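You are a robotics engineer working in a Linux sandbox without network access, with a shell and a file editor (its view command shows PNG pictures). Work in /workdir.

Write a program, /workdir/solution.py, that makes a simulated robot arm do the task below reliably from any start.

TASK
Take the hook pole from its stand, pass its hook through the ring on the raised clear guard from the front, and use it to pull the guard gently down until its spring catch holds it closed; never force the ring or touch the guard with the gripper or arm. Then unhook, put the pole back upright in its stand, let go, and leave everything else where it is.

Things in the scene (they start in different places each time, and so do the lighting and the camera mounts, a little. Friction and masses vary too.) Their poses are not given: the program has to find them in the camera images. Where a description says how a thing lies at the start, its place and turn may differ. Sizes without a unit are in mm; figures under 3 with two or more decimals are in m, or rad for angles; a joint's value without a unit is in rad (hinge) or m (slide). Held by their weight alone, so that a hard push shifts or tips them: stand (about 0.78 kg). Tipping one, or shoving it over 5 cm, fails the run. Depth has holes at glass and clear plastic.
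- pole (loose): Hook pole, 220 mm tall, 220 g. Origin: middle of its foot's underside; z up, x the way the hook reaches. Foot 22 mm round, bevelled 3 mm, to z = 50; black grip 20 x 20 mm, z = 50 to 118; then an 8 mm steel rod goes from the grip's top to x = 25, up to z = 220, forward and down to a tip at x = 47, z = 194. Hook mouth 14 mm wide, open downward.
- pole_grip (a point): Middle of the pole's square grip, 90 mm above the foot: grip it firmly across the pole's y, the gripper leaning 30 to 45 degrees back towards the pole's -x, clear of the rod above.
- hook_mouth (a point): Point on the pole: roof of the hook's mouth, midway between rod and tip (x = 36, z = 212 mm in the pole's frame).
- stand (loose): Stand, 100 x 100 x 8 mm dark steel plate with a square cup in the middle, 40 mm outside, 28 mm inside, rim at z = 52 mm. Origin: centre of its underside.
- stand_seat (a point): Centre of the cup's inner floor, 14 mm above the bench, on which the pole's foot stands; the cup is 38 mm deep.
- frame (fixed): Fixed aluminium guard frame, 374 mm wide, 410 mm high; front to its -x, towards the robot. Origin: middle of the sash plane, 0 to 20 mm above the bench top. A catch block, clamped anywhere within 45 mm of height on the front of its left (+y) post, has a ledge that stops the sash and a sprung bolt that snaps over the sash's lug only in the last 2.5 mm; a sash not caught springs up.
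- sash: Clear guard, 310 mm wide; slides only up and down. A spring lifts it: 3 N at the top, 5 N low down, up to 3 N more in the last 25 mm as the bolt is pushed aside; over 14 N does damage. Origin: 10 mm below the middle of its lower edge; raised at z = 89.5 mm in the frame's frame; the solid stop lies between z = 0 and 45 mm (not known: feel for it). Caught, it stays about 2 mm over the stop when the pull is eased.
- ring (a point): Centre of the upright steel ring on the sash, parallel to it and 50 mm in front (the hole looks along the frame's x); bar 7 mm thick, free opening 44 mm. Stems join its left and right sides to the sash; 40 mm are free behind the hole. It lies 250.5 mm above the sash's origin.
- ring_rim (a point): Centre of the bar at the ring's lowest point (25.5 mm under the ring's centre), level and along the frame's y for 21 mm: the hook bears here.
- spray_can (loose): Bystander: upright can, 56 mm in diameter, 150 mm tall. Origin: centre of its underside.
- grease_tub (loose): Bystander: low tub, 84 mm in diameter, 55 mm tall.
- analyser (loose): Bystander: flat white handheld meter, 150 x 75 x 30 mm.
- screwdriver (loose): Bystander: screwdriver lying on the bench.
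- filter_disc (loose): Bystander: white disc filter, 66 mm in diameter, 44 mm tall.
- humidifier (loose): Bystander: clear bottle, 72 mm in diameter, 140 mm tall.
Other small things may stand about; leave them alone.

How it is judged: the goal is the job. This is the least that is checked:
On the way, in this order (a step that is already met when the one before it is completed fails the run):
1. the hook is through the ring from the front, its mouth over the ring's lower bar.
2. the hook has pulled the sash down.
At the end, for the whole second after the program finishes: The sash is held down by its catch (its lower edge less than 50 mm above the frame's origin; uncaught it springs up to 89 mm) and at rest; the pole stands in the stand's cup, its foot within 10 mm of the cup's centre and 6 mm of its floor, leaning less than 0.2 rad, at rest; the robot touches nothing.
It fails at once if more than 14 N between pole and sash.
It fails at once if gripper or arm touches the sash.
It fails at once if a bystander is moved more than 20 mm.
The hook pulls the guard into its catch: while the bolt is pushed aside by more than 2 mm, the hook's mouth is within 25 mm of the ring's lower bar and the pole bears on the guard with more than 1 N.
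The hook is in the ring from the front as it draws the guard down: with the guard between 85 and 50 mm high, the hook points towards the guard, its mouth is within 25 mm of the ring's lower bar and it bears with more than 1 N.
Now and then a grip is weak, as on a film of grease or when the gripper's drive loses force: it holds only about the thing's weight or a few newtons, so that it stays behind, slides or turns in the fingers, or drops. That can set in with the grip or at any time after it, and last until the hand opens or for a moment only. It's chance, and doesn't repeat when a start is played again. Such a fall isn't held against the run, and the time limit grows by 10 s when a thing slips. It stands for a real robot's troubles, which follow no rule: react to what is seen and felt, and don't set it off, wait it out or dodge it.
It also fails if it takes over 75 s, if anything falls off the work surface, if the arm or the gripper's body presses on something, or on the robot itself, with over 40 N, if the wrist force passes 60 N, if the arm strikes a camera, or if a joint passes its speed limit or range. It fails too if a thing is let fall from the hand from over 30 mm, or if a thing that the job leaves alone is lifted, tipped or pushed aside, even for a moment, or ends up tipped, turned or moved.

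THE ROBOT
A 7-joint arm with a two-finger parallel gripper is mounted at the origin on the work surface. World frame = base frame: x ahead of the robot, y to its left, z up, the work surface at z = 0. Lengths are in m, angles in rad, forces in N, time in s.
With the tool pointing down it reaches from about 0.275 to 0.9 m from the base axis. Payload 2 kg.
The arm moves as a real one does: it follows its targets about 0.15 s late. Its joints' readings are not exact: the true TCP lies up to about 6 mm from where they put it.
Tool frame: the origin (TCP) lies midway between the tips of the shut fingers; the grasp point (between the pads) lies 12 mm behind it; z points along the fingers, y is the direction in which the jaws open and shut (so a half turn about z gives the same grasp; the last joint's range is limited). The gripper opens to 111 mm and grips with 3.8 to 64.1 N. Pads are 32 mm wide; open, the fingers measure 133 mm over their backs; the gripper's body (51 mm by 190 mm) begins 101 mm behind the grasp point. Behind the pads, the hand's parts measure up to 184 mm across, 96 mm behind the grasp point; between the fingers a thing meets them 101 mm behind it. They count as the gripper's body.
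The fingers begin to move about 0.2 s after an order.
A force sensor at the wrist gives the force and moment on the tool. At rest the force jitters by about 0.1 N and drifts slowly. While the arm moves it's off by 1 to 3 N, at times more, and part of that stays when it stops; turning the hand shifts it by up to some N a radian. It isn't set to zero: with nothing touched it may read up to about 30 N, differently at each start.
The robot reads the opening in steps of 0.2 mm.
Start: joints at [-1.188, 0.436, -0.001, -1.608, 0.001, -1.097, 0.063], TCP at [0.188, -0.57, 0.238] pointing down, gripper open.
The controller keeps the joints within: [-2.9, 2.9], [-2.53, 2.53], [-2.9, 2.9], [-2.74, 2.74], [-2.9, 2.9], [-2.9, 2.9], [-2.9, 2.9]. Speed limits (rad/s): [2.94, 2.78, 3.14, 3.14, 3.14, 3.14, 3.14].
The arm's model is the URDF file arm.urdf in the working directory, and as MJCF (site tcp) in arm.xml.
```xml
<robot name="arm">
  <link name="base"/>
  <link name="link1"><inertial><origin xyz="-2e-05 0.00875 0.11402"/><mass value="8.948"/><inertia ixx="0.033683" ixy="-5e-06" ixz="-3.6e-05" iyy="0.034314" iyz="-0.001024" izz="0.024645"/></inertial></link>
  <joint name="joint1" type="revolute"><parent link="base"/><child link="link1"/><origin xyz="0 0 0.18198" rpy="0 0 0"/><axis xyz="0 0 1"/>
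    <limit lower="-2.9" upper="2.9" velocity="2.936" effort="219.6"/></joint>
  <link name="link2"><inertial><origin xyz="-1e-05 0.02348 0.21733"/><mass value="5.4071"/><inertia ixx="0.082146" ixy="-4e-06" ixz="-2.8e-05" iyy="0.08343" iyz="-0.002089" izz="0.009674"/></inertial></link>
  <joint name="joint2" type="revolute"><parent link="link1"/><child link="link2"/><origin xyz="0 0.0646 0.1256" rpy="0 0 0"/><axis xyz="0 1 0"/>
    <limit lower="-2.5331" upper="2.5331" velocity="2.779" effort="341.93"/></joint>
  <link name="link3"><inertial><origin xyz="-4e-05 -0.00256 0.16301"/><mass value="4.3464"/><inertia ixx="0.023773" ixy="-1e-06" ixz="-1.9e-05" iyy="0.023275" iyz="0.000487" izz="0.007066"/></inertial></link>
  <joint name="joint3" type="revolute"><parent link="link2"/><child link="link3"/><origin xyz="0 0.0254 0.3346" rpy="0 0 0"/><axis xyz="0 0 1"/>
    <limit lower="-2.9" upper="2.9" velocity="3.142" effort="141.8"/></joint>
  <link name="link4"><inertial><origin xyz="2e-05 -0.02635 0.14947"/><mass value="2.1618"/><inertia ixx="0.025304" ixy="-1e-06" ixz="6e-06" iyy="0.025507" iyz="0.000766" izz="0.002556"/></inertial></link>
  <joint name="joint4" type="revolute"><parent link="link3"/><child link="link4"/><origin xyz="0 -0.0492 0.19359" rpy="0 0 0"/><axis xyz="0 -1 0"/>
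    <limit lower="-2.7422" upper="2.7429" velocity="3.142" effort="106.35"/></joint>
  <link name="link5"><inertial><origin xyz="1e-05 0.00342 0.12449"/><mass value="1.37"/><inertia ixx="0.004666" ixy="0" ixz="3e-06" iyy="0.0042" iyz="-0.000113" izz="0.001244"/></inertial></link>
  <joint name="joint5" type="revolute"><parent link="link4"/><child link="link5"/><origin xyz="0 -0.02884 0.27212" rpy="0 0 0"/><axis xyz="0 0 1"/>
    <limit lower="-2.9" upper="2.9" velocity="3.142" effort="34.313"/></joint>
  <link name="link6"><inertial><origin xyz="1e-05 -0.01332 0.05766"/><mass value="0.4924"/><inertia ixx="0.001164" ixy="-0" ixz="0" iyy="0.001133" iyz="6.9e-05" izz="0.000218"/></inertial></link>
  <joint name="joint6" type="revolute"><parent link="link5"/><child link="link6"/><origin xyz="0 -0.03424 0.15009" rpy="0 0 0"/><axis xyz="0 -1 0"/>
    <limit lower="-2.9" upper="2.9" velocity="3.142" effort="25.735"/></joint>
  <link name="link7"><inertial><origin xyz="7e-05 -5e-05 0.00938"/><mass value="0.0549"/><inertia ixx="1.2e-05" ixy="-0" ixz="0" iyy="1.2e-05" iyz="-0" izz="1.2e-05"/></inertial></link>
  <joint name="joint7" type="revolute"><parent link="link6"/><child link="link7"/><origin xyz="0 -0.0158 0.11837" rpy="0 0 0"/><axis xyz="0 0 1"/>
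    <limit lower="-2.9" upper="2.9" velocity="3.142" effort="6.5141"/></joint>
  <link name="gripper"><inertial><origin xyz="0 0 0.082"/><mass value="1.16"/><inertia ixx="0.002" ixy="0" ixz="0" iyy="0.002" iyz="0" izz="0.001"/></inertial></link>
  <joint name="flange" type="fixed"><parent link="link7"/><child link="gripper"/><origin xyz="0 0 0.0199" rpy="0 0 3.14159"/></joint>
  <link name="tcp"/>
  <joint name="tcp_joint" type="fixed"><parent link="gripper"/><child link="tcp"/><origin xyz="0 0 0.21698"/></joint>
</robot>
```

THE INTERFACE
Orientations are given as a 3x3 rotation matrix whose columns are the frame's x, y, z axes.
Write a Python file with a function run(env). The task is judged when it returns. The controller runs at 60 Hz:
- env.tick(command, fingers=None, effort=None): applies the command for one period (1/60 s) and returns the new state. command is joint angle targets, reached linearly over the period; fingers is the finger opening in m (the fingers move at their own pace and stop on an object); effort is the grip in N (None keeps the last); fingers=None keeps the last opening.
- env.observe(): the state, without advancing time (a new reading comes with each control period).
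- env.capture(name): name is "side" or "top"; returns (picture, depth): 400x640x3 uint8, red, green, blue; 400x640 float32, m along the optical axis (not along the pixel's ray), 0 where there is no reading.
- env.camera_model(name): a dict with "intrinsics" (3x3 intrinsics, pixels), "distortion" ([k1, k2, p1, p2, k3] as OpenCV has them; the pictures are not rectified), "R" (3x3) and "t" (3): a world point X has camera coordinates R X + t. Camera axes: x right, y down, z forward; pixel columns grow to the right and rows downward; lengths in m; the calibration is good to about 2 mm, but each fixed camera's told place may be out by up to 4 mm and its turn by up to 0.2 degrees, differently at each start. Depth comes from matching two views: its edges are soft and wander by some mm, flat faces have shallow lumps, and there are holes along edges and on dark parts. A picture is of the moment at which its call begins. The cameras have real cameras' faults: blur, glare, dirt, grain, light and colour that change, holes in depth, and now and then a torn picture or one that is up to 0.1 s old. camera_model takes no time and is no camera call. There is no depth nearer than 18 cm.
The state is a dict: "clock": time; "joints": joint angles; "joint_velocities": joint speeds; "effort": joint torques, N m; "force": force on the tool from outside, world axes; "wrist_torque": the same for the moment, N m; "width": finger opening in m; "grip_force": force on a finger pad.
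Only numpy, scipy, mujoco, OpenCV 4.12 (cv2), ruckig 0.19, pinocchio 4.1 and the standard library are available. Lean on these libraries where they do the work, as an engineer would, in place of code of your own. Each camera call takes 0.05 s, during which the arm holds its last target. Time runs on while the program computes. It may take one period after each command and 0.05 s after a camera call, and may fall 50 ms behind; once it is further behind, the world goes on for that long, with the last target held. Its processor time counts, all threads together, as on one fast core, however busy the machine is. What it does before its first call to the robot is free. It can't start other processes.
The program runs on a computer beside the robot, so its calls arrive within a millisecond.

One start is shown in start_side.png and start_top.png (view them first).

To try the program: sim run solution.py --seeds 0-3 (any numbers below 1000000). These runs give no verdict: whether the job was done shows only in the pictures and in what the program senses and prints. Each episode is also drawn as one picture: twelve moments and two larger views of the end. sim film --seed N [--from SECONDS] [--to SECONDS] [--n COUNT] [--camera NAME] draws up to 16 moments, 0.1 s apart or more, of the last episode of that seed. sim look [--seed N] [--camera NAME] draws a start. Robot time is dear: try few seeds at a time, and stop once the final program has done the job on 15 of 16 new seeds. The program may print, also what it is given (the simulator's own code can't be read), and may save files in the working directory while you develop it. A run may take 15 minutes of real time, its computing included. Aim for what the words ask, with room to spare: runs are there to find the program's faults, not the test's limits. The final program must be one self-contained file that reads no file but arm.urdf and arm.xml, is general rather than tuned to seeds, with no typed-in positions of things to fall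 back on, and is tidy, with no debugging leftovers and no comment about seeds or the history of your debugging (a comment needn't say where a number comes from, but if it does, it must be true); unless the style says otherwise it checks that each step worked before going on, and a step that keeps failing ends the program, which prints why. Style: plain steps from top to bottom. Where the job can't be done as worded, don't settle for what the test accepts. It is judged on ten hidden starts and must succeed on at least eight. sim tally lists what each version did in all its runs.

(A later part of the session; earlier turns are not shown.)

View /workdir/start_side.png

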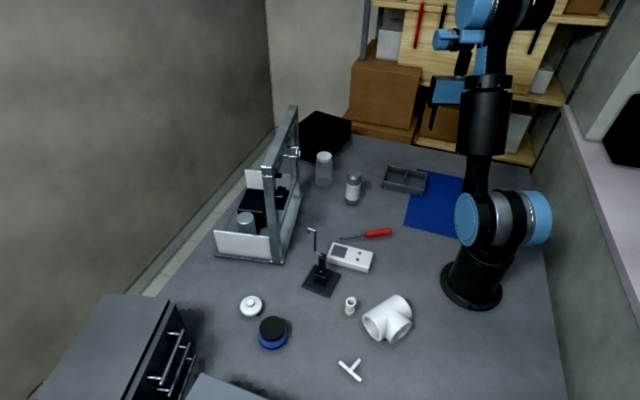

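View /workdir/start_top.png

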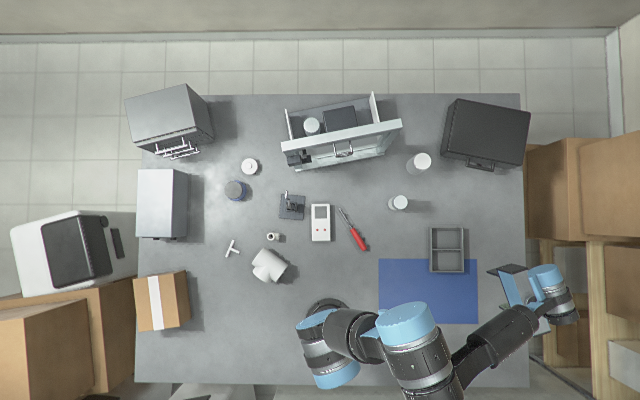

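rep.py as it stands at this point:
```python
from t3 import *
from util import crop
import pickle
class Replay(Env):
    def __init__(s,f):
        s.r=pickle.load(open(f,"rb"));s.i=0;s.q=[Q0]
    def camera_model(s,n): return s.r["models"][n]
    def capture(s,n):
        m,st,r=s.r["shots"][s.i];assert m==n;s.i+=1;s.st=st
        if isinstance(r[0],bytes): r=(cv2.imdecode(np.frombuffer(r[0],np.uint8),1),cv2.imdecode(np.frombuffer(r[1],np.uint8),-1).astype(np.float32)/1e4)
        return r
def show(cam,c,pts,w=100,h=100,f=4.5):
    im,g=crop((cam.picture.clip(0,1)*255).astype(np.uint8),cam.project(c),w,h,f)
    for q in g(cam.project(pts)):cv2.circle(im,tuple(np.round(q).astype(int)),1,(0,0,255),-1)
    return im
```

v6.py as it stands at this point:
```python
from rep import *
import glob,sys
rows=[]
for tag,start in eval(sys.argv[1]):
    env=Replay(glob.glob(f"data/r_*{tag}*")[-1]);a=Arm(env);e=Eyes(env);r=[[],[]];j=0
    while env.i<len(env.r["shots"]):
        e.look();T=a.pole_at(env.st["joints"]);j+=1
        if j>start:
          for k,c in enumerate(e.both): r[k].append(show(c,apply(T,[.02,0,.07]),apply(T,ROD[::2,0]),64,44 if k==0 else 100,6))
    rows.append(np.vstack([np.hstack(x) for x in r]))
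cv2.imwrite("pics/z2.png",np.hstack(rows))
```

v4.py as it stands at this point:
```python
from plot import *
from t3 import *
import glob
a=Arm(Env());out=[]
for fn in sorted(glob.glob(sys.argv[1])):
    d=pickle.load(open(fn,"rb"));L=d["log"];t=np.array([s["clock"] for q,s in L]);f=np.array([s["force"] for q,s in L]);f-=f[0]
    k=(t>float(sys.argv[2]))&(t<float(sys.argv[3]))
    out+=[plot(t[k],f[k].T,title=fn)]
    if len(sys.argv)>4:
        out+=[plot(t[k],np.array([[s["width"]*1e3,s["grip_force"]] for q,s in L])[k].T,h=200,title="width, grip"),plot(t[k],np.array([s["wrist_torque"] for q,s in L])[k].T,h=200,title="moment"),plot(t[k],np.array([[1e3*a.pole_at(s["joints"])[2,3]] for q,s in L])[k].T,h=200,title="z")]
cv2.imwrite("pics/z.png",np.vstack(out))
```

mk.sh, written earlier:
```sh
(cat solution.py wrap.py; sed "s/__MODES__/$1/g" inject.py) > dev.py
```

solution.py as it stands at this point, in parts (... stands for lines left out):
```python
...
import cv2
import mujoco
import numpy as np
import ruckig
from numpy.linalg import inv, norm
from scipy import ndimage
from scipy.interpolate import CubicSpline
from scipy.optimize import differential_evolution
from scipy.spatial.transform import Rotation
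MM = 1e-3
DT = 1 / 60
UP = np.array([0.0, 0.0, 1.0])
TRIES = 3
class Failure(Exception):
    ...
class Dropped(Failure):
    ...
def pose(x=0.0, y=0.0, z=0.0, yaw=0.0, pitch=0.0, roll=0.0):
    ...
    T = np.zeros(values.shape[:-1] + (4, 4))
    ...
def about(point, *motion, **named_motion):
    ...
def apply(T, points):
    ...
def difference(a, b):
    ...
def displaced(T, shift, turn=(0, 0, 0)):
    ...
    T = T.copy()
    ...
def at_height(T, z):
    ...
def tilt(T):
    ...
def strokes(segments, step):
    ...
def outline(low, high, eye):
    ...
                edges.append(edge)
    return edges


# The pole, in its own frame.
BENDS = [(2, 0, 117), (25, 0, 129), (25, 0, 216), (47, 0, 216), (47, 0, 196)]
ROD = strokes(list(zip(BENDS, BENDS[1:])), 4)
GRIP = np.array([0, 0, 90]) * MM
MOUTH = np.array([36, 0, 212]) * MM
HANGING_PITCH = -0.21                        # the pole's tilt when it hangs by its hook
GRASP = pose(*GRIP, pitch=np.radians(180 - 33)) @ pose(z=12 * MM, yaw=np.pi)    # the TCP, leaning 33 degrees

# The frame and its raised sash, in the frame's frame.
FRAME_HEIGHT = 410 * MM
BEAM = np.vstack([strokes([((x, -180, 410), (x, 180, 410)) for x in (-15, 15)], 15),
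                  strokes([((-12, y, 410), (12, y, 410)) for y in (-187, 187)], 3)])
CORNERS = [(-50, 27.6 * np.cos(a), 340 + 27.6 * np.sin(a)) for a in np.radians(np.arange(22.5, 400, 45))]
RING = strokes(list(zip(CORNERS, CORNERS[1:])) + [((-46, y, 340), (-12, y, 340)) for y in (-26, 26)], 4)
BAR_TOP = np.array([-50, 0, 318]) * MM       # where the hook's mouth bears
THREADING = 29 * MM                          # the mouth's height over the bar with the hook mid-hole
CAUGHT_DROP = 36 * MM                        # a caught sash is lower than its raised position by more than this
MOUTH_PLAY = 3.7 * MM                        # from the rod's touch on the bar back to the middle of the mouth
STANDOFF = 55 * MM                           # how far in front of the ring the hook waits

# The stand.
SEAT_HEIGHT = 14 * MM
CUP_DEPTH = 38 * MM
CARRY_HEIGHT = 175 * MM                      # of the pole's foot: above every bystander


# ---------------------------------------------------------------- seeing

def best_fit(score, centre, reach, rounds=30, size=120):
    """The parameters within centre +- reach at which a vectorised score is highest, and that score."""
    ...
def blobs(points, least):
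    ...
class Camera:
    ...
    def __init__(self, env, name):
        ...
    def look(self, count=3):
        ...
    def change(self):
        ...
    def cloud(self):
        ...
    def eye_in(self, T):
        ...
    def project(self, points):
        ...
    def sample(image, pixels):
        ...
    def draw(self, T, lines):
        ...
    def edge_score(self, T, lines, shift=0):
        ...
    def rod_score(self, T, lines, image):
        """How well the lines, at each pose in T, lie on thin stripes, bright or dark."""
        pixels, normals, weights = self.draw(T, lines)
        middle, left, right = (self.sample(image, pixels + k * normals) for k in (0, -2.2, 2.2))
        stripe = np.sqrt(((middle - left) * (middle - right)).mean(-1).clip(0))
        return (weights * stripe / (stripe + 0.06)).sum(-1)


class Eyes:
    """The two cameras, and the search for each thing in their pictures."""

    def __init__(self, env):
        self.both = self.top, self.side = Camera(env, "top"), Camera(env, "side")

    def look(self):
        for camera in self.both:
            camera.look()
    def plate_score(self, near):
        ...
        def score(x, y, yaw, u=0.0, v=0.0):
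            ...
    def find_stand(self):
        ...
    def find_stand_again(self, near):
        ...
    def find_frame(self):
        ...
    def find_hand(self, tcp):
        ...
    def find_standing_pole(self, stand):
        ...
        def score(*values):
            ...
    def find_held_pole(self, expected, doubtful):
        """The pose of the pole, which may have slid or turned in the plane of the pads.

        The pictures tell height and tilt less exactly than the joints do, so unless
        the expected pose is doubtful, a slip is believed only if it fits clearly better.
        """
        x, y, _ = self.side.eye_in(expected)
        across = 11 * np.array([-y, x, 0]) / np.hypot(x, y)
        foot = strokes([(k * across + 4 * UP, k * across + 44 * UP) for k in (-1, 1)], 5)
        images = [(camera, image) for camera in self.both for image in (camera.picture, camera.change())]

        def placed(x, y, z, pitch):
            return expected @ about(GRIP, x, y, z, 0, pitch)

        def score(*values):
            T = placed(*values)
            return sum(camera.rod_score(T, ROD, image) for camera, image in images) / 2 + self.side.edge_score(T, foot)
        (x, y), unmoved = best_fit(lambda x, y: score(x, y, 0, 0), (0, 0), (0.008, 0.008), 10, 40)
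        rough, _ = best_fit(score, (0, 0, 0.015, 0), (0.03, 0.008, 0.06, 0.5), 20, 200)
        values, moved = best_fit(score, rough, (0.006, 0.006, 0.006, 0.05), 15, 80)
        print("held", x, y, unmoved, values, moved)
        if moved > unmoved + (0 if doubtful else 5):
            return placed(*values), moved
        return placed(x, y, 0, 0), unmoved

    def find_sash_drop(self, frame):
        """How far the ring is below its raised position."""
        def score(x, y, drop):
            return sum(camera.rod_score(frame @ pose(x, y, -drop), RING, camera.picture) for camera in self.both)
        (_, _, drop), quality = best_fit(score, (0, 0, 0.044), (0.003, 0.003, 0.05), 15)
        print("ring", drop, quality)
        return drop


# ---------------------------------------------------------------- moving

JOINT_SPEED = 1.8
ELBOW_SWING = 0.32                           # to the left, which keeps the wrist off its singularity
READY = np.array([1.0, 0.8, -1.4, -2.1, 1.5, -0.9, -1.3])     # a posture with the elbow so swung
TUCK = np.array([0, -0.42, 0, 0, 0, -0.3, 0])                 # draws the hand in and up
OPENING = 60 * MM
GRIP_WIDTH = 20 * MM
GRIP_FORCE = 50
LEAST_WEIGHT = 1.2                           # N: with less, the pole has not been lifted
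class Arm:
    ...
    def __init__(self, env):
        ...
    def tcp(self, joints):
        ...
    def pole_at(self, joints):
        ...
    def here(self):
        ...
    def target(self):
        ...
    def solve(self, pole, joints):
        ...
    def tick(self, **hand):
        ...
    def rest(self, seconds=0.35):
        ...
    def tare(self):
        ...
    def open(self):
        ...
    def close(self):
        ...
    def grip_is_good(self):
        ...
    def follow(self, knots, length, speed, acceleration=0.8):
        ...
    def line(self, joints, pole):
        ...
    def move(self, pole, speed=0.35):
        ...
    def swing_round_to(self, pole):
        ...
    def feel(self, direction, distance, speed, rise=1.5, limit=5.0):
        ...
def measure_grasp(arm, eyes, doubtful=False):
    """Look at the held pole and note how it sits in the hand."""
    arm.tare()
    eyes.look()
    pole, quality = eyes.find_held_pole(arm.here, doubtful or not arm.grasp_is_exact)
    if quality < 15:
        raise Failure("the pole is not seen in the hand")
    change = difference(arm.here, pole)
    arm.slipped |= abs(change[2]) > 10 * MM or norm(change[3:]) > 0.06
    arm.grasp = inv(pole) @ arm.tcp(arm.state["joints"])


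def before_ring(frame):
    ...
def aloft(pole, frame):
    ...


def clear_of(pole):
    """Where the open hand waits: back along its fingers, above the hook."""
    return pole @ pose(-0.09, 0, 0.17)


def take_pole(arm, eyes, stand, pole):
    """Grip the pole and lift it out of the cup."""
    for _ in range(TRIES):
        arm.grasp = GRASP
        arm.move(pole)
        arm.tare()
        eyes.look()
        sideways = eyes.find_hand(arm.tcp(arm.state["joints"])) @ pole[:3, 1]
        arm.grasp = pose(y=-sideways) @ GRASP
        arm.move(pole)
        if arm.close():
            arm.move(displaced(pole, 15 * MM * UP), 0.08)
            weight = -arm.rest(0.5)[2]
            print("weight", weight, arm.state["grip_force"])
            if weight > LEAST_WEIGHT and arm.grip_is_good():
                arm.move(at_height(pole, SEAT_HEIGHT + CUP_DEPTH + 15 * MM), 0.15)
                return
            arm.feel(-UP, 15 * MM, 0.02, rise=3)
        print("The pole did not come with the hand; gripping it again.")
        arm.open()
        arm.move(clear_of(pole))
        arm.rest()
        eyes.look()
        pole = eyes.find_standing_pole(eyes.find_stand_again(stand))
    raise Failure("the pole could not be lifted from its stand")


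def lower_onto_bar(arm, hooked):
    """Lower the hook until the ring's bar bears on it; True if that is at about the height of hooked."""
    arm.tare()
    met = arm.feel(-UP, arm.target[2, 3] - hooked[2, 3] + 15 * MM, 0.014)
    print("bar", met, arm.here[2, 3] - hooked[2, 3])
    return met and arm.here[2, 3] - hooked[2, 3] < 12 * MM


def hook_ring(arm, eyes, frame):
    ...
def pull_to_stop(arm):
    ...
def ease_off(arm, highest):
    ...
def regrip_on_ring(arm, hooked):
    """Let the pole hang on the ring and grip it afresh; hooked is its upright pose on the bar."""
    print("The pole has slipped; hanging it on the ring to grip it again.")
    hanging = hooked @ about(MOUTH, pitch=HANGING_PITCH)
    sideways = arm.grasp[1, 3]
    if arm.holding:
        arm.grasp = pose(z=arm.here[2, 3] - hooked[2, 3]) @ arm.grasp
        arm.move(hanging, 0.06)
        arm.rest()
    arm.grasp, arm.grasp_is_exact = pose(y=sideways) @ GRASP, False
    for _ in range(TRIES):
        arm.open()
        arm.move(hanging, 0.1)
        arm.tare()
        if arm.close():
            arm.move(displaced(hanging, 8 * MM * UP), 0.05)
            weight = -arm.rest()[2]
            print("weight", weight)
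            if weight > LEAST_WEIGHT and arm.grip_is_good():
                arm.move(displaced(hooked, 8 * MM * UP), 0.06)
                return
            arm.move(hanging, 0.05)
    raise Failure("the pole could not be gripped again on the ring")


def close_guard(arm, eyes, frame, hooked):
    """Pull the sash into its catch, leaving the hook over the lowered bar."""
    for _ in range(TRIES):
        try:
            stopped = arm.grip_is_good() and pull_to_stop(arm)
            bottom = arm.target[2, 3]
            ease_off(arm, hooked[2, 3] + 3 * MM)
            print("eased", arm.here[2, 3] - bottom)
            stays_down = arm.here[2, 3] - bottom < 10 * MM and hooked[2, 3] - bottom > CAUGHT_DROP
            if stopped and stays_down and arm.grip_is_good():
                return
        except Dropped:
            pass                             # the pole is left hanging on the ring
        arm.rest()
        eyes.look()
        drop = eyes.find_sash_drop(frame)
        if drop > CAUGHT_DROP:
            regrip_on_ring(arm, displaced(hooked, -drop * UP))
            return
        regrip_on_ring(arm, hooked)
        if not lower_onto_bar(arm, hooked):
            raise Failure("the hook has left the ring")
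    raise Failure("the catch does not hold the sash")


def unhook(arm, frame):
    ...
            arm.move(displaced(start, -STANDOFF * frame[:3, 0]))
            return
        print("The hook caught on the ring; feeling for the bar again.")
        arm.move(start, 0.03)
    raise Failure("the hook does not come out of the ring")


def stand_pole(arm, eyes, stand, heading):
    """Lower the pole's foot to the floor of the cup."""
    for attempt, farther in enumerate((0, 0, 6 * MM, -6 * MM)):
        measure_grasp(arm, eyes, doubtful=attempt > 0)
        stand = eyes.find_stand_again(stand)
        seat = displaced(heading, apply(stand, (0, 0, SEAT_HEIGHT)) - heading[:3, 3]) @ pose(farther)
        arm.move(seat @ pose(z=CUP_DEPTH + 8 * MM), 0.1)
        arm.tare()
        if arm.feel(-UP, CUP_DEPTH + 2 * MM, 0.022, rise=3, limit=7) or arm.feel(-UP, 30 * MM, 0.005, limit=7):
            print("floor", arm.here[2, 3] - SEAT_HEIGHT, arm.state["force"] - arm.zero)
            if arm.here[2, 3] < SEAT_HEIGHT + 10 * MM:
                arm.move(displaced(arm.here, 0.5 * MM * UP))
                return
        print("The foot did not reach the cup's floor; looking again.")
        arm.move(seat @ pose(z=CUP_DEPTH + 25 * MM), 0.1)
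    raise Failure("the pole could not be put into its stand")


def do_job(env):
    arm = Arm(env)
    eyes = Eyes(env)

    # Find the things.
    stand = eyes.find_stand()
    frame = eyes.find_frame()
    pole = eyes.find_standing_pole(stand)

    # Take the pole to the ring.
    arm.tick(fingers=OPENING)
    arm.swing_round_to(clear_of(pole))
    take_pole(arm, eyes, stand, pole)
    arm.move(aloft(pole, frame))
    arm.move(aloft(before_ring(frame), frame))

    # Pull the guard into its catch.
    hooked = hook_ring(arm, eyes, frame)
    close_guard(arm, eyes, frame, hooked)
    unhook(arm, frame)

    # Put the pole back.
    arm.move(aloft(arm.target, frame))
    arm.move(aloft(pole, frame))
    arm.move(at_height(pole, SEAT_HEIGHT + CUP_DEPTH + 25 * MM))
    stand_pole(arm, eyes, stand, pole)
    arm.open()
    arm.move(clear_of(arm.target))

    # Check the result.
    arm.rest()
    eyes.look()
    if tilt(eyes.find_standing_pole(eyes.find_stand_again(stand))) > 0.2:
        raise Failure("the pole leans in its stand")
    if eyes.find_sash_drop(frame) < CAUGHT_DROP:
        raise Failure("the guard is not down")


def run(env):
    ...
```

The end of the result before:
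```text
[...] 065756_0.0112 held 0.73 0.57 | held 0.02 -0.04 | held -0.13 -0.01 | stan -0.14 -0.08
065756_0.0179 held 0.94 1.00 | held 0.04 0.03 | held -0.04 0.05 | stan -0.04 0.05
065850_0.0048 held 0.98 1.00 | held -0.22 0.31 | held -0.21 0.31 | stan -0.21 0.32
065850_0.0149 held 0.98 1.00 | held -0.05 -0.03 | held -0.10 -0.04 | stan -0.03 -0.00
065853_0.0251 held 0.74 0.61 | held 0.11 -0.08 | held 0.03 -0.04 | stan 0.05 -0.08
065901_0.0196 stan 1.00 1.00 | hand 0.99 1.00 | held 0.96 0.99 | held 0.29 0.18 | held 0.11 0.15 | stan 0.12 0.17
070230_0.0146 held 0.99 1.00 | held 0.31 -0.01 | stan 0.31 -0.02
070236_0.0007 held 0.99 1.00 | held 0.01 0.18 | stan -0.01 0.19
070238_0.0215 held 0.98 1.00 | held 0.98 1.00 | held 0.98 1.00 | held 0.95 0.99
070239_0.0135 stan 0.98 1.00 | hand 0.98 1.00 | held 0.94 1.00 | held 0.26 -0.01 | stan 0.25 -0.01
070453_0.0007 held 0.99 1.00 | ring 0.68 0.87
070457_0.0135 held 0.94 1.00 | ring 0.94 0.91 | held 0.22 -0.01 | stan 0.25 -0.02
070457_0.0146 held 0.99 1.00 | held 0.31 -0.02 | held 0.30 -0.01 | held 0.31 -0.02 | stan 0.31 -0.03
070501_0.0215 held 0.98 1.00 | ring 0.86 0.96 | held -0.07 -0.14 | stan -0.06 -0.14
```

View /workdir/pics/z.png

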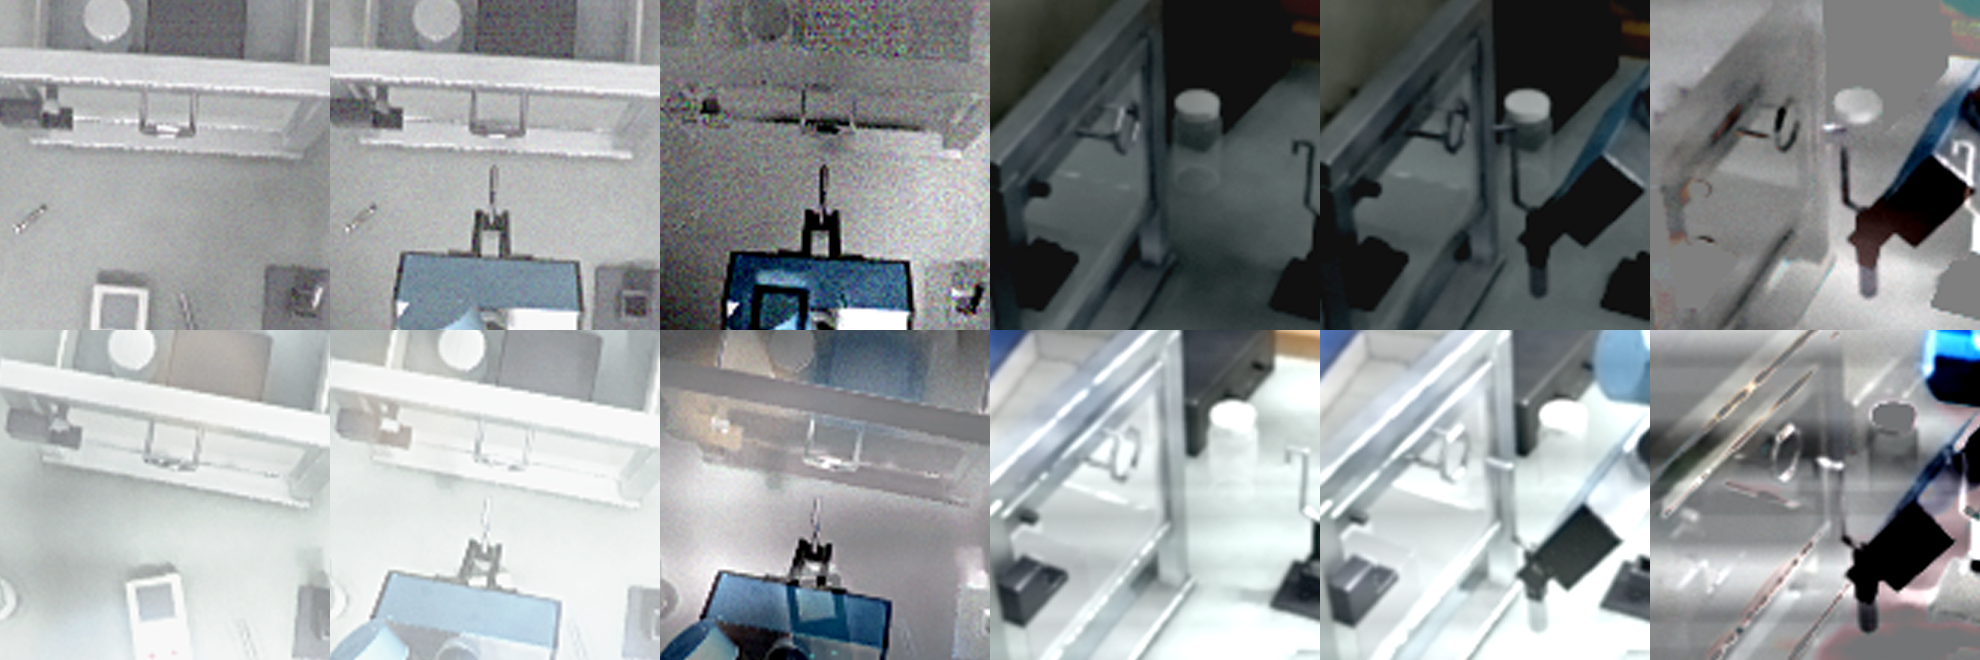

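```bash
cd /workdir; python3 - <<'E'
s=open("solution.py").read()
def rep(a,b):
    global s
    assert a in s,a
    s=s.replace(a,b)
def between(a,b,new):
    global s
    i=s.index(a);j=s.index(b,i);s=s[:i]+new+s[j:]
between("    def find_sash_drop","# ---------------------------------------------------------------- moving",'''    def sash_is_raised(self, frame):
        """Whether the ring is still where the first pictures showed it."""
        likeness = np.mean([camera.likeness(frame, RING) for camera in self.both])
        print("ring likeness", likeness)
        return likeness > 0.42

    def find_sash_drop(self, frame):
        """How far the ring of the lowered sash is below its raised position."""
        x, drop = np.mgrid[-2:3:2, 40:92:2].reshape(2, -1) * MM
        T = frame @ pose(x, 0, -drop)
        score = sum(c.rod_score(T, RING, c.picture) + c.rod_score(T, RING, c.change()) for c in self.both)
        return drop[score.argmax()]


''')
rep('''

class Eyes:''','''
    def depth_score(self, T, points):
        """How many of the points, at each pose in T, have a surface at about their depth."""
        points = apply(T, points)
        seen = cv2.remap(self.depth, self.project(points).astype(np.float32), None, cv2.INTER_NEAREST)
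        behind = seen * self.depth_scale - (points @ self.R[2] + self.t[2])
        return np.exp(-((behind + 8 * MM) / (25 * MM)) ** 2).sum(-1)

    def likeness(self, T, lines):
        """The correlation of the fine detail along the lines with that in the first picture."""
        pixels, normals, _ = self.draw(T, lines)
        band = pixels + np.linspace(-2.5, 2.5, 6)[:, None, None] * normals
        return np.corrcoef([np.diff(self.sample(image, band).mean(-1), 2, axis=0).ravel()
                            for image in (self.picture, self.background)])[0, 1]


class Eyes:''')
rep("GRIP = np.array","SHAFT = strokes([((0, 0, 2), (0, 0, 66))], 4)[:, 0]        # the part that shows below the fingers\nGRIP = np.array")
between("        def placed(x, y, z, pitch)","    def sash_is_raised",'''        def placed(x, y, z, pitch):
            return expected @ about(GRIP, x, y, z, 0, pitch)

        def score(*values):
            T = placed(*values)
            return sum(camera.rod_score(T, ROD, image) for camera, image in images) / 2 + self.side.edge_score(T, foot)

        def rough_score(*values):
            T = placed(*values)
            return score(*values) + self.side.depth_score(T, SHAFT) + 0.3 * self.side.depth_score(T, ROD[:, 0])
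        (x, y), unmoved = best_fit(lambda x, y: score(x, y, 0, 0), (0, 0), (0.008, 0.008), 10, 40)
        rough, _ = best_fit(rough_score, (0, 0, -0.005, 0), (0.016, 0.007, 0.035, 0.45), 20, 200)
        values, moved = best_fit(score, rough, (0.005, 0.005, 0.006, 0.04), 15, 80)
        print("held", x, y, unmoved, values, moved)
        if moved > unmoved + (0 if doubtful else 5):
            return placed(*values), moved
        return placed(x, y, 0, 0), unmoved

''')
rep('''        drop = eyes.find_sash_drop(frame)
        if drop > CAUGHT_DROP:
            regrip_on_ring(arm, displaced(hooked, -drop * UP))''','''        if not eyes.sash_is_raised(frame):
            regrip_on_ring(arm, displaced(hooked, -eyes.find_sash_drop(frame) * UP))''')
rep("if eyes.find_sash_drop(frame) < CAUGHT_DROP:","if eyes.sash_is_raised(frame):")
open("solution.py","w").write(s)
E
cat > t11.py <<'E'
from rep import *
import solution,sys,time
from multiprocessing import Pool
cv2.setNumThreads(1)
def work(case):
    fn,S,F,P,sh,looks=case;rng=np.random.default_rng(1);out=[]
    env=Replay(fn);e=Eyes(env);e.side.shift=sh;a=Arm(env);rec=[]
    solution.print=lambda *a:rec.append(a)
    env.i=looks[0][0];e.look();sw=e.find_hand(a.tcp(env.st["joints"]))@P[:3,1];a.grasp=pose(y=-sw)@GRASP
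    H=[l for l in looks if l[1]=="held"]
    for i,kind,t in(H[0],H[-1]):
        env.i=i;e.look();T=a.pole_at(env.st["joints"]);U,q=e.find_held_pole(T,False);gain=rec[-1][-1]-rec[-1][3]
        for k in range(4):
            v=[rng.uniform(-.006,.006),0,rng.uniform(-.03,.015),0,rng.uniform(-.35,.35)*(k%2)]
            t0=time.time();V,q=e.find_held_pole(U@inv(about(GRIP,*v)),False);dt=time.time()-t0
            D=inv(U)@V;out.append((fn[6:-4],t,gain,v,(apply(D,MOUTH)-MOUTH)*1e3,D[:3,3]*1e3,dt))
    return out
C=pickle.load(open("cases.pkl","rb"))[:14]
R=sum(Pool(4).map(work,C),[])
m=np.array([r[4] for r in R]);f=np.array([r[5] for r in R]);bad=(abs(m).max(1)>7)|(abs(f[:,:2]).max(1)>6)
print("bad",bad.sum(),len(R),"mouth",m[~bad].mean(0),m[~bad].std(0),"foot",f[~bad].mean(0),f[~bad].std(0),"time",np.mean([r[6] for r in R]));print("gain",np.round([r[2] for r in R[::4]],1))
for r,b in zip(R,bad):
    if b:print(r[0],round(r[1]),np.array(r[3]),r[4],r[5])
E
OMP_NUM_THREADS=1 python3 t11.py
```

```text
bad 21 112 mouth [ 0.417 -0.283 -1.147] [1.347 1.514 3.012] foot [-0.615 -0.283 -0.941] [2.442 1.514 3.07 ] time 0.2663622668811253
gain [0.4 3.7 0.1 1.  0.8 0.2 0.5 0.2 0.5 3.8 2.4 2.6 2.4 0.5 1.3 0.6 1.9 0.5 0.1 0.8 1.3 1.  0.2 0.4 1.2 0.6 0.3 3.3]
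065518_0.0121 11 [ 0.     0.     0.013  0.    -0.   ] [  1.341  -3.466 -12.771] [  1.341  -3.466 -12.771]
065518_0.0121 11 [ 0.004  0.    -0.012  0.     0.   ] [ 0.467 -0.648 11.586] [ 0.467 -0.648 11.586]
065518_0.0121 11 [-0.006  0.     0.004  0.     0.027] [ 0.444 -2.993 -2.893] [ 6.117 -2.993 -3.778]
065518_0.0146 12 [ 0.004  0.    -0.012  0.     0.   ] [-0.392  0.403 11.586] [-0.392  0.403 11.586]
065519_0.0063 12 [ 0.004  0.    -0.012  0.     0.   ] [-1.154  1.021 11.586] [-1.154  1.021 11.586]
065520_0.0135 12 [ 0.004  0.    -0.012  0.     0.   ] [ 2.224 -2.573 11.586] [ 2.224 -2.573 11.586]
065520_0.0135 12 [-0.006  0.     0.004  0.     0.027] [ 0.957 -4.952 -2.879] [ 6.63  -4.952 -3.765]
065755_0.0090 35 [-0.001  0.    -0.024  0.    -0.068] [ 0.994 -2.306 -7.744] [-1.117 -2.306 -7.375]
065755_0.0090 35 [-0.004  0.    -0.018  0.     0.   ] [ 1.171 -2.301 -7.758] [-1.369 -2.301 -7.311]
065755_0.0090 35 [-0.003  0.    -0.008  0.     0.337] [ 0.995 -2.25  -7.707] [-0.906 -2.25  -7.376]
065756_0.0112 37 [-0.002  0.     0.005  0.    -0.   ] [ 4.205 -7.729 -5.479] [ 4.205 -7.729 -5.479]
065850_0.0048 12 [ 0.     0.     0.013  0.    -0.   ] [  3.426  -4.57  -12.771] [  3.426  -4.57  -12.771]
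065850_0.0048 12 [ 0.004  0.    -0.012  0.     0.   ] [-2.539  6.358 11.586] [-2.539  6.358 11.586]
065850_0.0149 12 [ 0.004  0.    -0.012  0.     0.   ] [ 2.394 -0.992 11.586] [ 2.394 -0.992 11.586]
065850_0.0149 12 [-0.006  0.     0.004  0.     0.027] [ 0.398 -2.943 -2.894] [ 6.071 -2.943 -3.779]
065853_0.0251 11 [ 0.     0.     0.013  0.    -0.   ] [ -0.483  -1.179 -12.771] [ -0.483  -1.179 -12.771]
065853_0.0251 11 [ 0.004  0.    -0.012  0.     0.   ] [ 0.633 -0.513 11.586] [ 0.633 -0.513 11.586]
065901_0.0196 19 [ 0.     0.     0.013  0.    -0.   ] [  0.567  -0.444 -12.771] [  0.567  -0.444 -12.771]
070230_0.0146 11 [ 0.004  0.    -0.012  0.     0.   ] [-1.003  1.091 11.586] [-1.003  1.091 11.586]
070236_0.0007 12 [ 0.     0.     0.013  0.    -0.   ] [  1.555  -6.26  -12.771] [  1.555  -6.26  -12.771]
070236_0.0007 12 [ 0.004  0.    -0.012  0.     0.   ] [-0.353  0.159 11.586] [-0.353  0.159 11.586]
```

```bash
cd /workdir; python3 - <<'E'
s=open("solution.py").read()
def rep(a,b):
    global s
    assert a in s,a
    s=s.replace(a,b)
def between(a,b,new):
    global s
    i=s.index(a);j=s.index(b,i);s=s[:i]+new+s[j:]
rep("        if moved > unmoved + (0 if doubtful else 5):","        large = abs(values[2]) > SLIP_SHIFT or abs(values[3]) > SLIP_TURN\n        if moved > unmoved + 1 and (large or doubtful):")
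rep("a slip is believed only if it fits clearly better.","only a large slip is believed.")
rep("abs(change[2]) > 10 * MM or norm(change[3:]) > 0.06","abs(change[2]) > SLIP_SHIFT or norm(change[3:]) > SLIP_TURN")
rep("HANGING_PITCH =","SLIP_SHIFT, SLIP_TURN = 9 * MM, 0.06         # the least slip that the cameras tell for sure\nHANGING_PITCH =")
between("def take_pole","def lower_onto_bar",'''def lift_from_cup(arm, pole):
    """Lift the gripped pole, first a little to weigh it; False if it is left in the cup."""
    try:
        arm.move(displaced(pole, 15 * MM * UP), 0.08)
        weight = -arm.rest(0.5)[2]
        print("weight", weight, arm.state["grip_force"])
        if weight < LEAST_WEIGHT or not arm.grip_is_good():
            arm.feel(-UP, 15 * MM, 0.015)
            return False
        arm.move(at_height(pole, ABOVE_CUP), 0.15)
        arm.rest(0.2)
        return True
    except Dropped:
        return False


def take_pole(arm, eyes, stand, pole):
    """Centre the fingers on the pole by sight, grip it and lift it out of the cup."""
    for _ in range(TRIES):
        arm.grasp = GRASP
        arm.move(pole)
        arm.tare()
        eyes.look()
        sideways = eyes.find_hand(arm.tcp(arm.state["joints"])) @ pole[:3, 1]
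        arm.grasp = pose(y=-sideways) @ GRASP
        arm.move(pole)
        if arm.close() and lift_from_cup(arm, pole):
            return
        print("The pole did not come with the hand; gripping it again.")
        arm.open()
        arm.move(clear_of(pole))
        arm.rest()
        eyes.look()
        pole = eyes.find_standing_pole(eyes.find_stand_again(stand))
    raise Failure("the pole could not be lifted from its stand")


''')
between("def stand_pole","def do_job",'''def stand_pole(arm, eyes, stand, pole):
    """Lower the pole's foot to the floor of the cup, the hook pointing as it did at the start."""
    for attempt, farther in enumerate((0, 0, 6 * MM, -6 * MM)):
        measure_grasp(arm, eyes, doubtful=attempt > 0)
        if tilt(arm.here @ inv(pole)) > SLIP_TURN:
            arm.move(at_height(pole, ABOVE_CUP), 0.1)
            measure_grasp(arm, eyes, doubtful=True)
        stand = eyes.find_stand_again(stand)
        seat = displaced(pole, apply(stand, (0, 0, SEAT_HEIGHT)) - pole[:3, 3]) @ pose(farther)
        height = CUP_DEPTH + (18 if arm.slipped else 10) * MM
        arm.move(seat @ pose(z=height), 0.1)
        arm.tare()
        if arm.feel(-UP, height - 6 * MM, 0.02, rise=3, limit=7) or arm.feel(-UP, 20 * MM, 0.005, limit=7):
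            print("floor", arm.here[2, 3] - SEAT_HEIGHT, arm.state["force"] - arm.zero)
            if arm.here[2, 3] < SEAT_HEIGHT + 12 * MM:
                arm.move(displaced(arm.here, 0.5 * MM * UP))
                return
        print("The foot did not reach the cup's floor; looking again.")
        arm.move(at_height(arm.here, ABOVE_CUP), 0.1)
    raise Failure("the pole could not be put into its stand")


''')
rep("CARRY_HEIGHT =","ABOVE_CUP = SEAT_HEIGHT + CUP_DEPTH + 38 * MM    # clear of the rim even if the pole slides in the hand\nCARRY_HEIGHT =")
rep("at_height(pole, SEAT_HEIGHT + CUP_DEPTH + 25 * MM)","at_height(pole, ABOVE_CUP)")
rep("        arm.rest()\n        eyes.look()\n        if not eyes.sash","        arm.rest(1.0)\n        eyes.look()\n        if not eyes.sash")
open("solution.py","w").write(s)
E
OMP_NUM_THREADS=1 python3 t11.py | head -12
sh mk.sh '["0.0007",("pull_to_stop",3.5,0.0215,0.2),"0.0215",("pull_to_stop",6.6,0.0202,99),"0.0135",("unhook",4.5,0.0201,99),"0.0146",("unhook",4.5,0.0215,0.05)]'; sim run dev.py --seeds 0-3
```

```text
bad 12 112 mouth [ 0.276 -0.169 -1.062] [1.334 1.493 2.988] foot [-0.411 -0.169 -0.917] [2.43  1.493 2.998] time 0.2665267011948994
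gain [0.4 3.7 0.1 1.  0.8 0.2 0.5 0.2 0.5 3.8 2.4 2.6 2.4 0.5 1.3 0.6 1.9 0.5 0.1 0.8 1.3 1.  0.2 0.4 1.2 0.6 0.3 3.3]
065518_0.0121 11 [ 0.     0.     0.013  0.    -0.   ] [  1.341  -3.466 -12.771] [  1.341  -3.466 -12.771]
065518_0.0121 11 [-0.006  0.     0.004  0.     0.027] [ 0.444 -2.993 -2.893] [ 6.117 -2.993 -3.778]
065520_0.0135 12 [-0.006  0.     0.004  0.     0.027] [ 0.957 -4.952 -2.879] [ 6.63  -4.952 -3.765]
065755_0.0090 12 [-0.006  0.     0.004  0.     0.027] [ 0.765 -1.375 -2.884] [ 6.437 -1.375 -3.77 ]
065755_0.0090 35 [-0.001  0.    -0.024  0.    -0.068] [ 0.994 -2.306 -7.744] [-1.117 -2.306 -7.375]
065755_0.0090 35 [-0.004  0.    -0.018  0.     0.   ] [ 1.171 -2.301 -7.758] [-1.369 -2.301 -7.311]
065755_0.0090 35 [-0.003  0.    -0.008  0.     0.337] [ 0.995 -2.25  -7.707] [-0.906 -2.25  -7.376]
065756_0.0112 11 [ 0.004  0.    -0.012  0.     0.   ] [ 0.939 -1.244 11.586] [ 0.939 -1.244 11.586]
065756_0.0112 37 [-0.002  0.     0.005  0.    -0.   ] [ 4.205 -7.729 -5.479] [ 4.205 -7.729 -5.479]
065850_0.0048 12 [ 0.     0.     0.013  0.    -0.   ] [  3.426  -4.57  -12.771] [  3.426  -4.57  -12.771]
seed 0: ran (57.83 s, 2.73 s of it while the program computed)
  peaks (forces smoothed over 0.04 s; joint_speed as a share of its limit): {'wrist_N': 6.53, 'joint_speed': 0.62}
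  printed:
      1.0 stand [0.4511, 0.4011] 2.4215 0.5801 73.6931
      1.1 frame 0.5822 -0.0698 -0.0034 -0.0021 -0.1916 85.3573
      1.3 pole [0.0011, 0.0001, 0.182] 49.8793 [0.0022, 0.0003, 0.1936, -0.009, 0.0002] 50.1648
      5.5 hand [0.0031, 0.0019, 0.0044] 102.3945
      6.7 width 0.0197
      7.6 weight 2.6337 49.9491
     12.7 held 0.0014 0.0018 32.7766 [0.0015, 0.0015, -0.0008, -0.0009] 33.1582
     17.2 touch True 0.0067
     19.9 bar True 0.0013
     22.6 bolt 0.0372
     23.4 INJECT ('pull_to_stop', 3.5, 0.0215, 0.2)
     25.2 ring likeness 0.8615
     25.2 The pole has slipped; hanging it on the ring to grip it again.
     28.1 width 0.0197
     28.8 weight 2.6736
     31.1 bar True -0.0018
     33.7 bolt 0.0373
     38.5 stop True 0.0282
     38.9 eased 0.0039
     47.3 held -0.0061 -0.0014 36.152 [-0.0007, 0.0011, 0.0024, -0.0604] 43.5072
     48.7 held 0.0001 -0.0015 42.6646 [-0.0016, -0.0011, -0.0003, 0.0215] 43.5228
     48.7 stand moved 0.0003 0.0001 0.0025 66.7054
     53.0 floor 0.0018 [-0.6866, 0.0125, 3.1611]
     55.7 stand moved 0.0 0.0 0.0 72.9543
     55.8 pole [0.0006, -0.0001, 0.1892] 51.3012 [0.0014, 0.0002, 0.2039, -0.0063, 0.0025] 51.4252
     55.8 ring likeness 0.0897
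     55.8 Done: the guard is closed and the pole is back in its stand.
    log 070929_0.0007
seed 1: ran (68.04 s, 2.23 s of it while the program computed)
  peaks (forces smoothed over 0.04 s; joint_speed as a share of its limit): {'wrist_N': 6.76, 'joint_speed': 0.62}
  printed:
      0.9 stand [0.4194, 0.3372] -0.0107 -2.3019 71.8754
      1.0 frame 0.678 0.13 -0.0054 -0.0 0.1807 83.0868
      1.1 pole [-0.0002, -0.0006, -0.1042] 49.3917 [-0.0004, -0.0, -0.0768, 0.0024, 0.0078] 49.4828
      5.4 hand [-0.0016, 0.0081, 0.0033] 94.3451
      6.8 width 0.0197
      7.7 weight 2.3402 49.9085
     12.5 held 0.0028 -0.0002 40.0857 [0.0025, -0.0003, -0.0018, 0.0107] 40.9913
     16.4 touch True 0.0039
     19.1 bar True 0.0018
     22.2 bolt 0.0435
     25.7 INJECT ('pull_to_stop', 6.6, 0.0202, 99)
     29.4 stop False 0.0356
     33.6 eased 0.0813
     34.9 ring likeness 0.9254
     34.9 The pole has slipped; hanging it on the ring to grip it again.
     36.3 INJECT off
     38.6 width 0.0197
     39.3 weight 2.2231
     41.5 bar True -0.0006
     44.5 bolt 0.0435
     49.3 stop True 0.0282
     49.8 eased 0.0057
     58.0 held -0.0042 -0.0014 29.514 [-0.0003, 0.001, -0.006, -0.0464] 36.4591
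     58.0 stand moved -0.0004 0.0007 0.005 67.9323
     63.3 floor -0.005 [-0.2634, -0.2296, 2.9842]
     66.0 stand moved 0.0001 -0.0001 0.0011 70.4202
     66.1 pole [0.0019, 0.0006, -0.1137] 39.878 [0.0004, 0.0036, -0.0554, 0.0075, 0.0237] 40.5309
     66.1 ring likeness -0.1084
     66.1 Done: the guard is closed and the pole is back in its stand.
    log 070934_0.0215
seed 2: stopped at 75.00 s: out of time (75.0 s, 3.73 s of it while the program computed)
  peaks (forces smoothed over 0.04 s; joint_speed as a share of its limit): {'wrist_N': 5.38, 'joint_speed': 0.62}
  printed:
      0.9 stand [0.5114, 0.253] -0.6189 1.5665 67.4205
      1.0 frame 0.6714 -0.0267 0.0156 0.0135 -0.1606 86.4954
      1.2 pole [0.0002, 0.0002, 0.2455] 47.9591 [-0.001, 0.0008, 0.2334, 0.0055, 0.0024] 48.0426
      5.4 hand [0.0033, 0.0054, 0.0045] 78.0902
      6.6 width 0.0197
      7.6 weight 2.4869 49.7595
     12.1 held 0.0006 -0.0047 38.9551 [-0.0006, -0.0043, 0.0018, 0.0123] 39.9464
     15.9 touch True 0.0033
     18.8 bar True -0.0004
     20.9 bolt 0.0308
     25.7 stop True 0.0283
     26.1 eased 0.0037
     30.6 INJECT ('unhook', 4.5, 0.0201, 99)
     34.6 held -0.0073 0.0079 10.9633 [-0.0012, -0.0036, -0.023, -0.4462] 23.8113
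     36.9 held -0.0025 -0.003 14.7826 [-0.0031, -0.0019, -0.037, 0.3121] 20.5343
     36.9 stand moved -0.0002 -0.0029 0.0228 62.4972
     44.8 The foot did not reach the cup's floor; looking again.
     46.9 held -0.008 -0.0073 14.6767 [0.0007, -0.0058, 0.004, -0.3739] 24.3449
     49.1 held -0.0077 -0.0023 14.4809 [-0.0103, -0.0036, -0.0381, 0.0985] 20.7137
     49.1 stand moved -0.0008 0.0013 0.0151 65.3455
     56.5 The foot did not reach the cup's floor; looking again.
     58.6 held -0.0032 0.0073 10.3256 [0.0087, -0.0009, -0.0458, -0.1085] 20.345
     60.3 held 0.006 -0.0035 11.4755 [-0.0104, -0.0015, -0.0368, 0.1608] 17.2849
     60.4 stand moved 0.0007 -0.0012 0.0008 65.1825
     67.9 The foot did not reach the cup's floor; looking again.
     70.0 held 0.0067 0.0068 9.7646 [-0.0121, -0.0017, -0.0385, 0.137] 16.0897
     71.7 held 0.0071 0.0069 9.4514 [-0.0111, 0.0023, -0.0383, 0.2753] 17.6985
     71.7 stand moved 0.0008 0.0013 -0.0268 65.0654
    log 070948_0.0135
seed 3: ran (43.21 s, 2.27 s of it while the program computed)
  peaks (forces smoothed over 0.04 s; joint_speed as a share of its limit): {'wrist_N': 5.53, 'joint_speed': 0.62}
  printed:
      1.0 stand [0.5685, 0.2379] -0.1659 0.4903 72.5281
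      1.1 frame 0.66 -0.038 0.0133 0.0135 0.0327 81.4037
      1.2 pole [-0.0007, 0.0009, -0.0561] 48.7436 [-0.0016, 0.0021, -0.0442, 0.0078, 0.009] 49.1233
      5.4 hand [-0.0001, -0.0026, 0.0013] 84.1783
      6.6 width 0.0197
      7.5 weight 2.4562 49.8347
     12.2 held -0.001 0.0011 38.6537 [-0.0016, 0.0006, -0.0022, 0.0017] 39.4591
     15.8 touch True 0.0025
     18.7 bar True -0.0001
     21.0 bolt 0.0323
     25.8 stop True 0.0283
     26.2 eased 0.0036
     30.7 INJECT ('unhook', 4.5, 0.0215, 0.05)
     34.9 held -0.0006 -0.0004 23.1018 [-0.0026, 0.0016, -0.0308, 0.0202] 32.8266
     34.9 stand moved 0.001 0.0008 -0.0187 63.6867
     38.5 floor 0.0052 [-0.1871, -0.3954, 2.3726]
     41.2 stand moved -0.0001 0.0002 -0.0043 72.3848
     41.4 pole [0.0029, -0.0009, -0.0997] 47.867 [-0.0018, 0.0039, -0.0289, 0.0266, 0.0347] 48.8265
     41.4 ring likeness 0.1483
     41.4 Done: the guard is closed and the pole is back in its stand.
    log 070918_0.0146
seed 0 drawn, picture: /workdir/pics/film_36_0.png
seed 1 drawn, picture: /workdir/pics/film_36_1.png
seed 2 drawn, picture: /workdir/pics/film_36_2.png
seed 3 drawn, picture: /workdir/pics/film_36_3.png
4 run
```

```bash
cd /workdir; python3 v6.py '[("0.0135",2)]'; python3 -c "
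import cv2;i=cv2.imread('pics/z2.png');cv2.imwrite('pics/z2.png',i[:,:1920])"; python3 v4.py "data/r_*0.0135*" 29 50 w
```

View /workdir/pics/z2.png

View /workdir/pics/z.png

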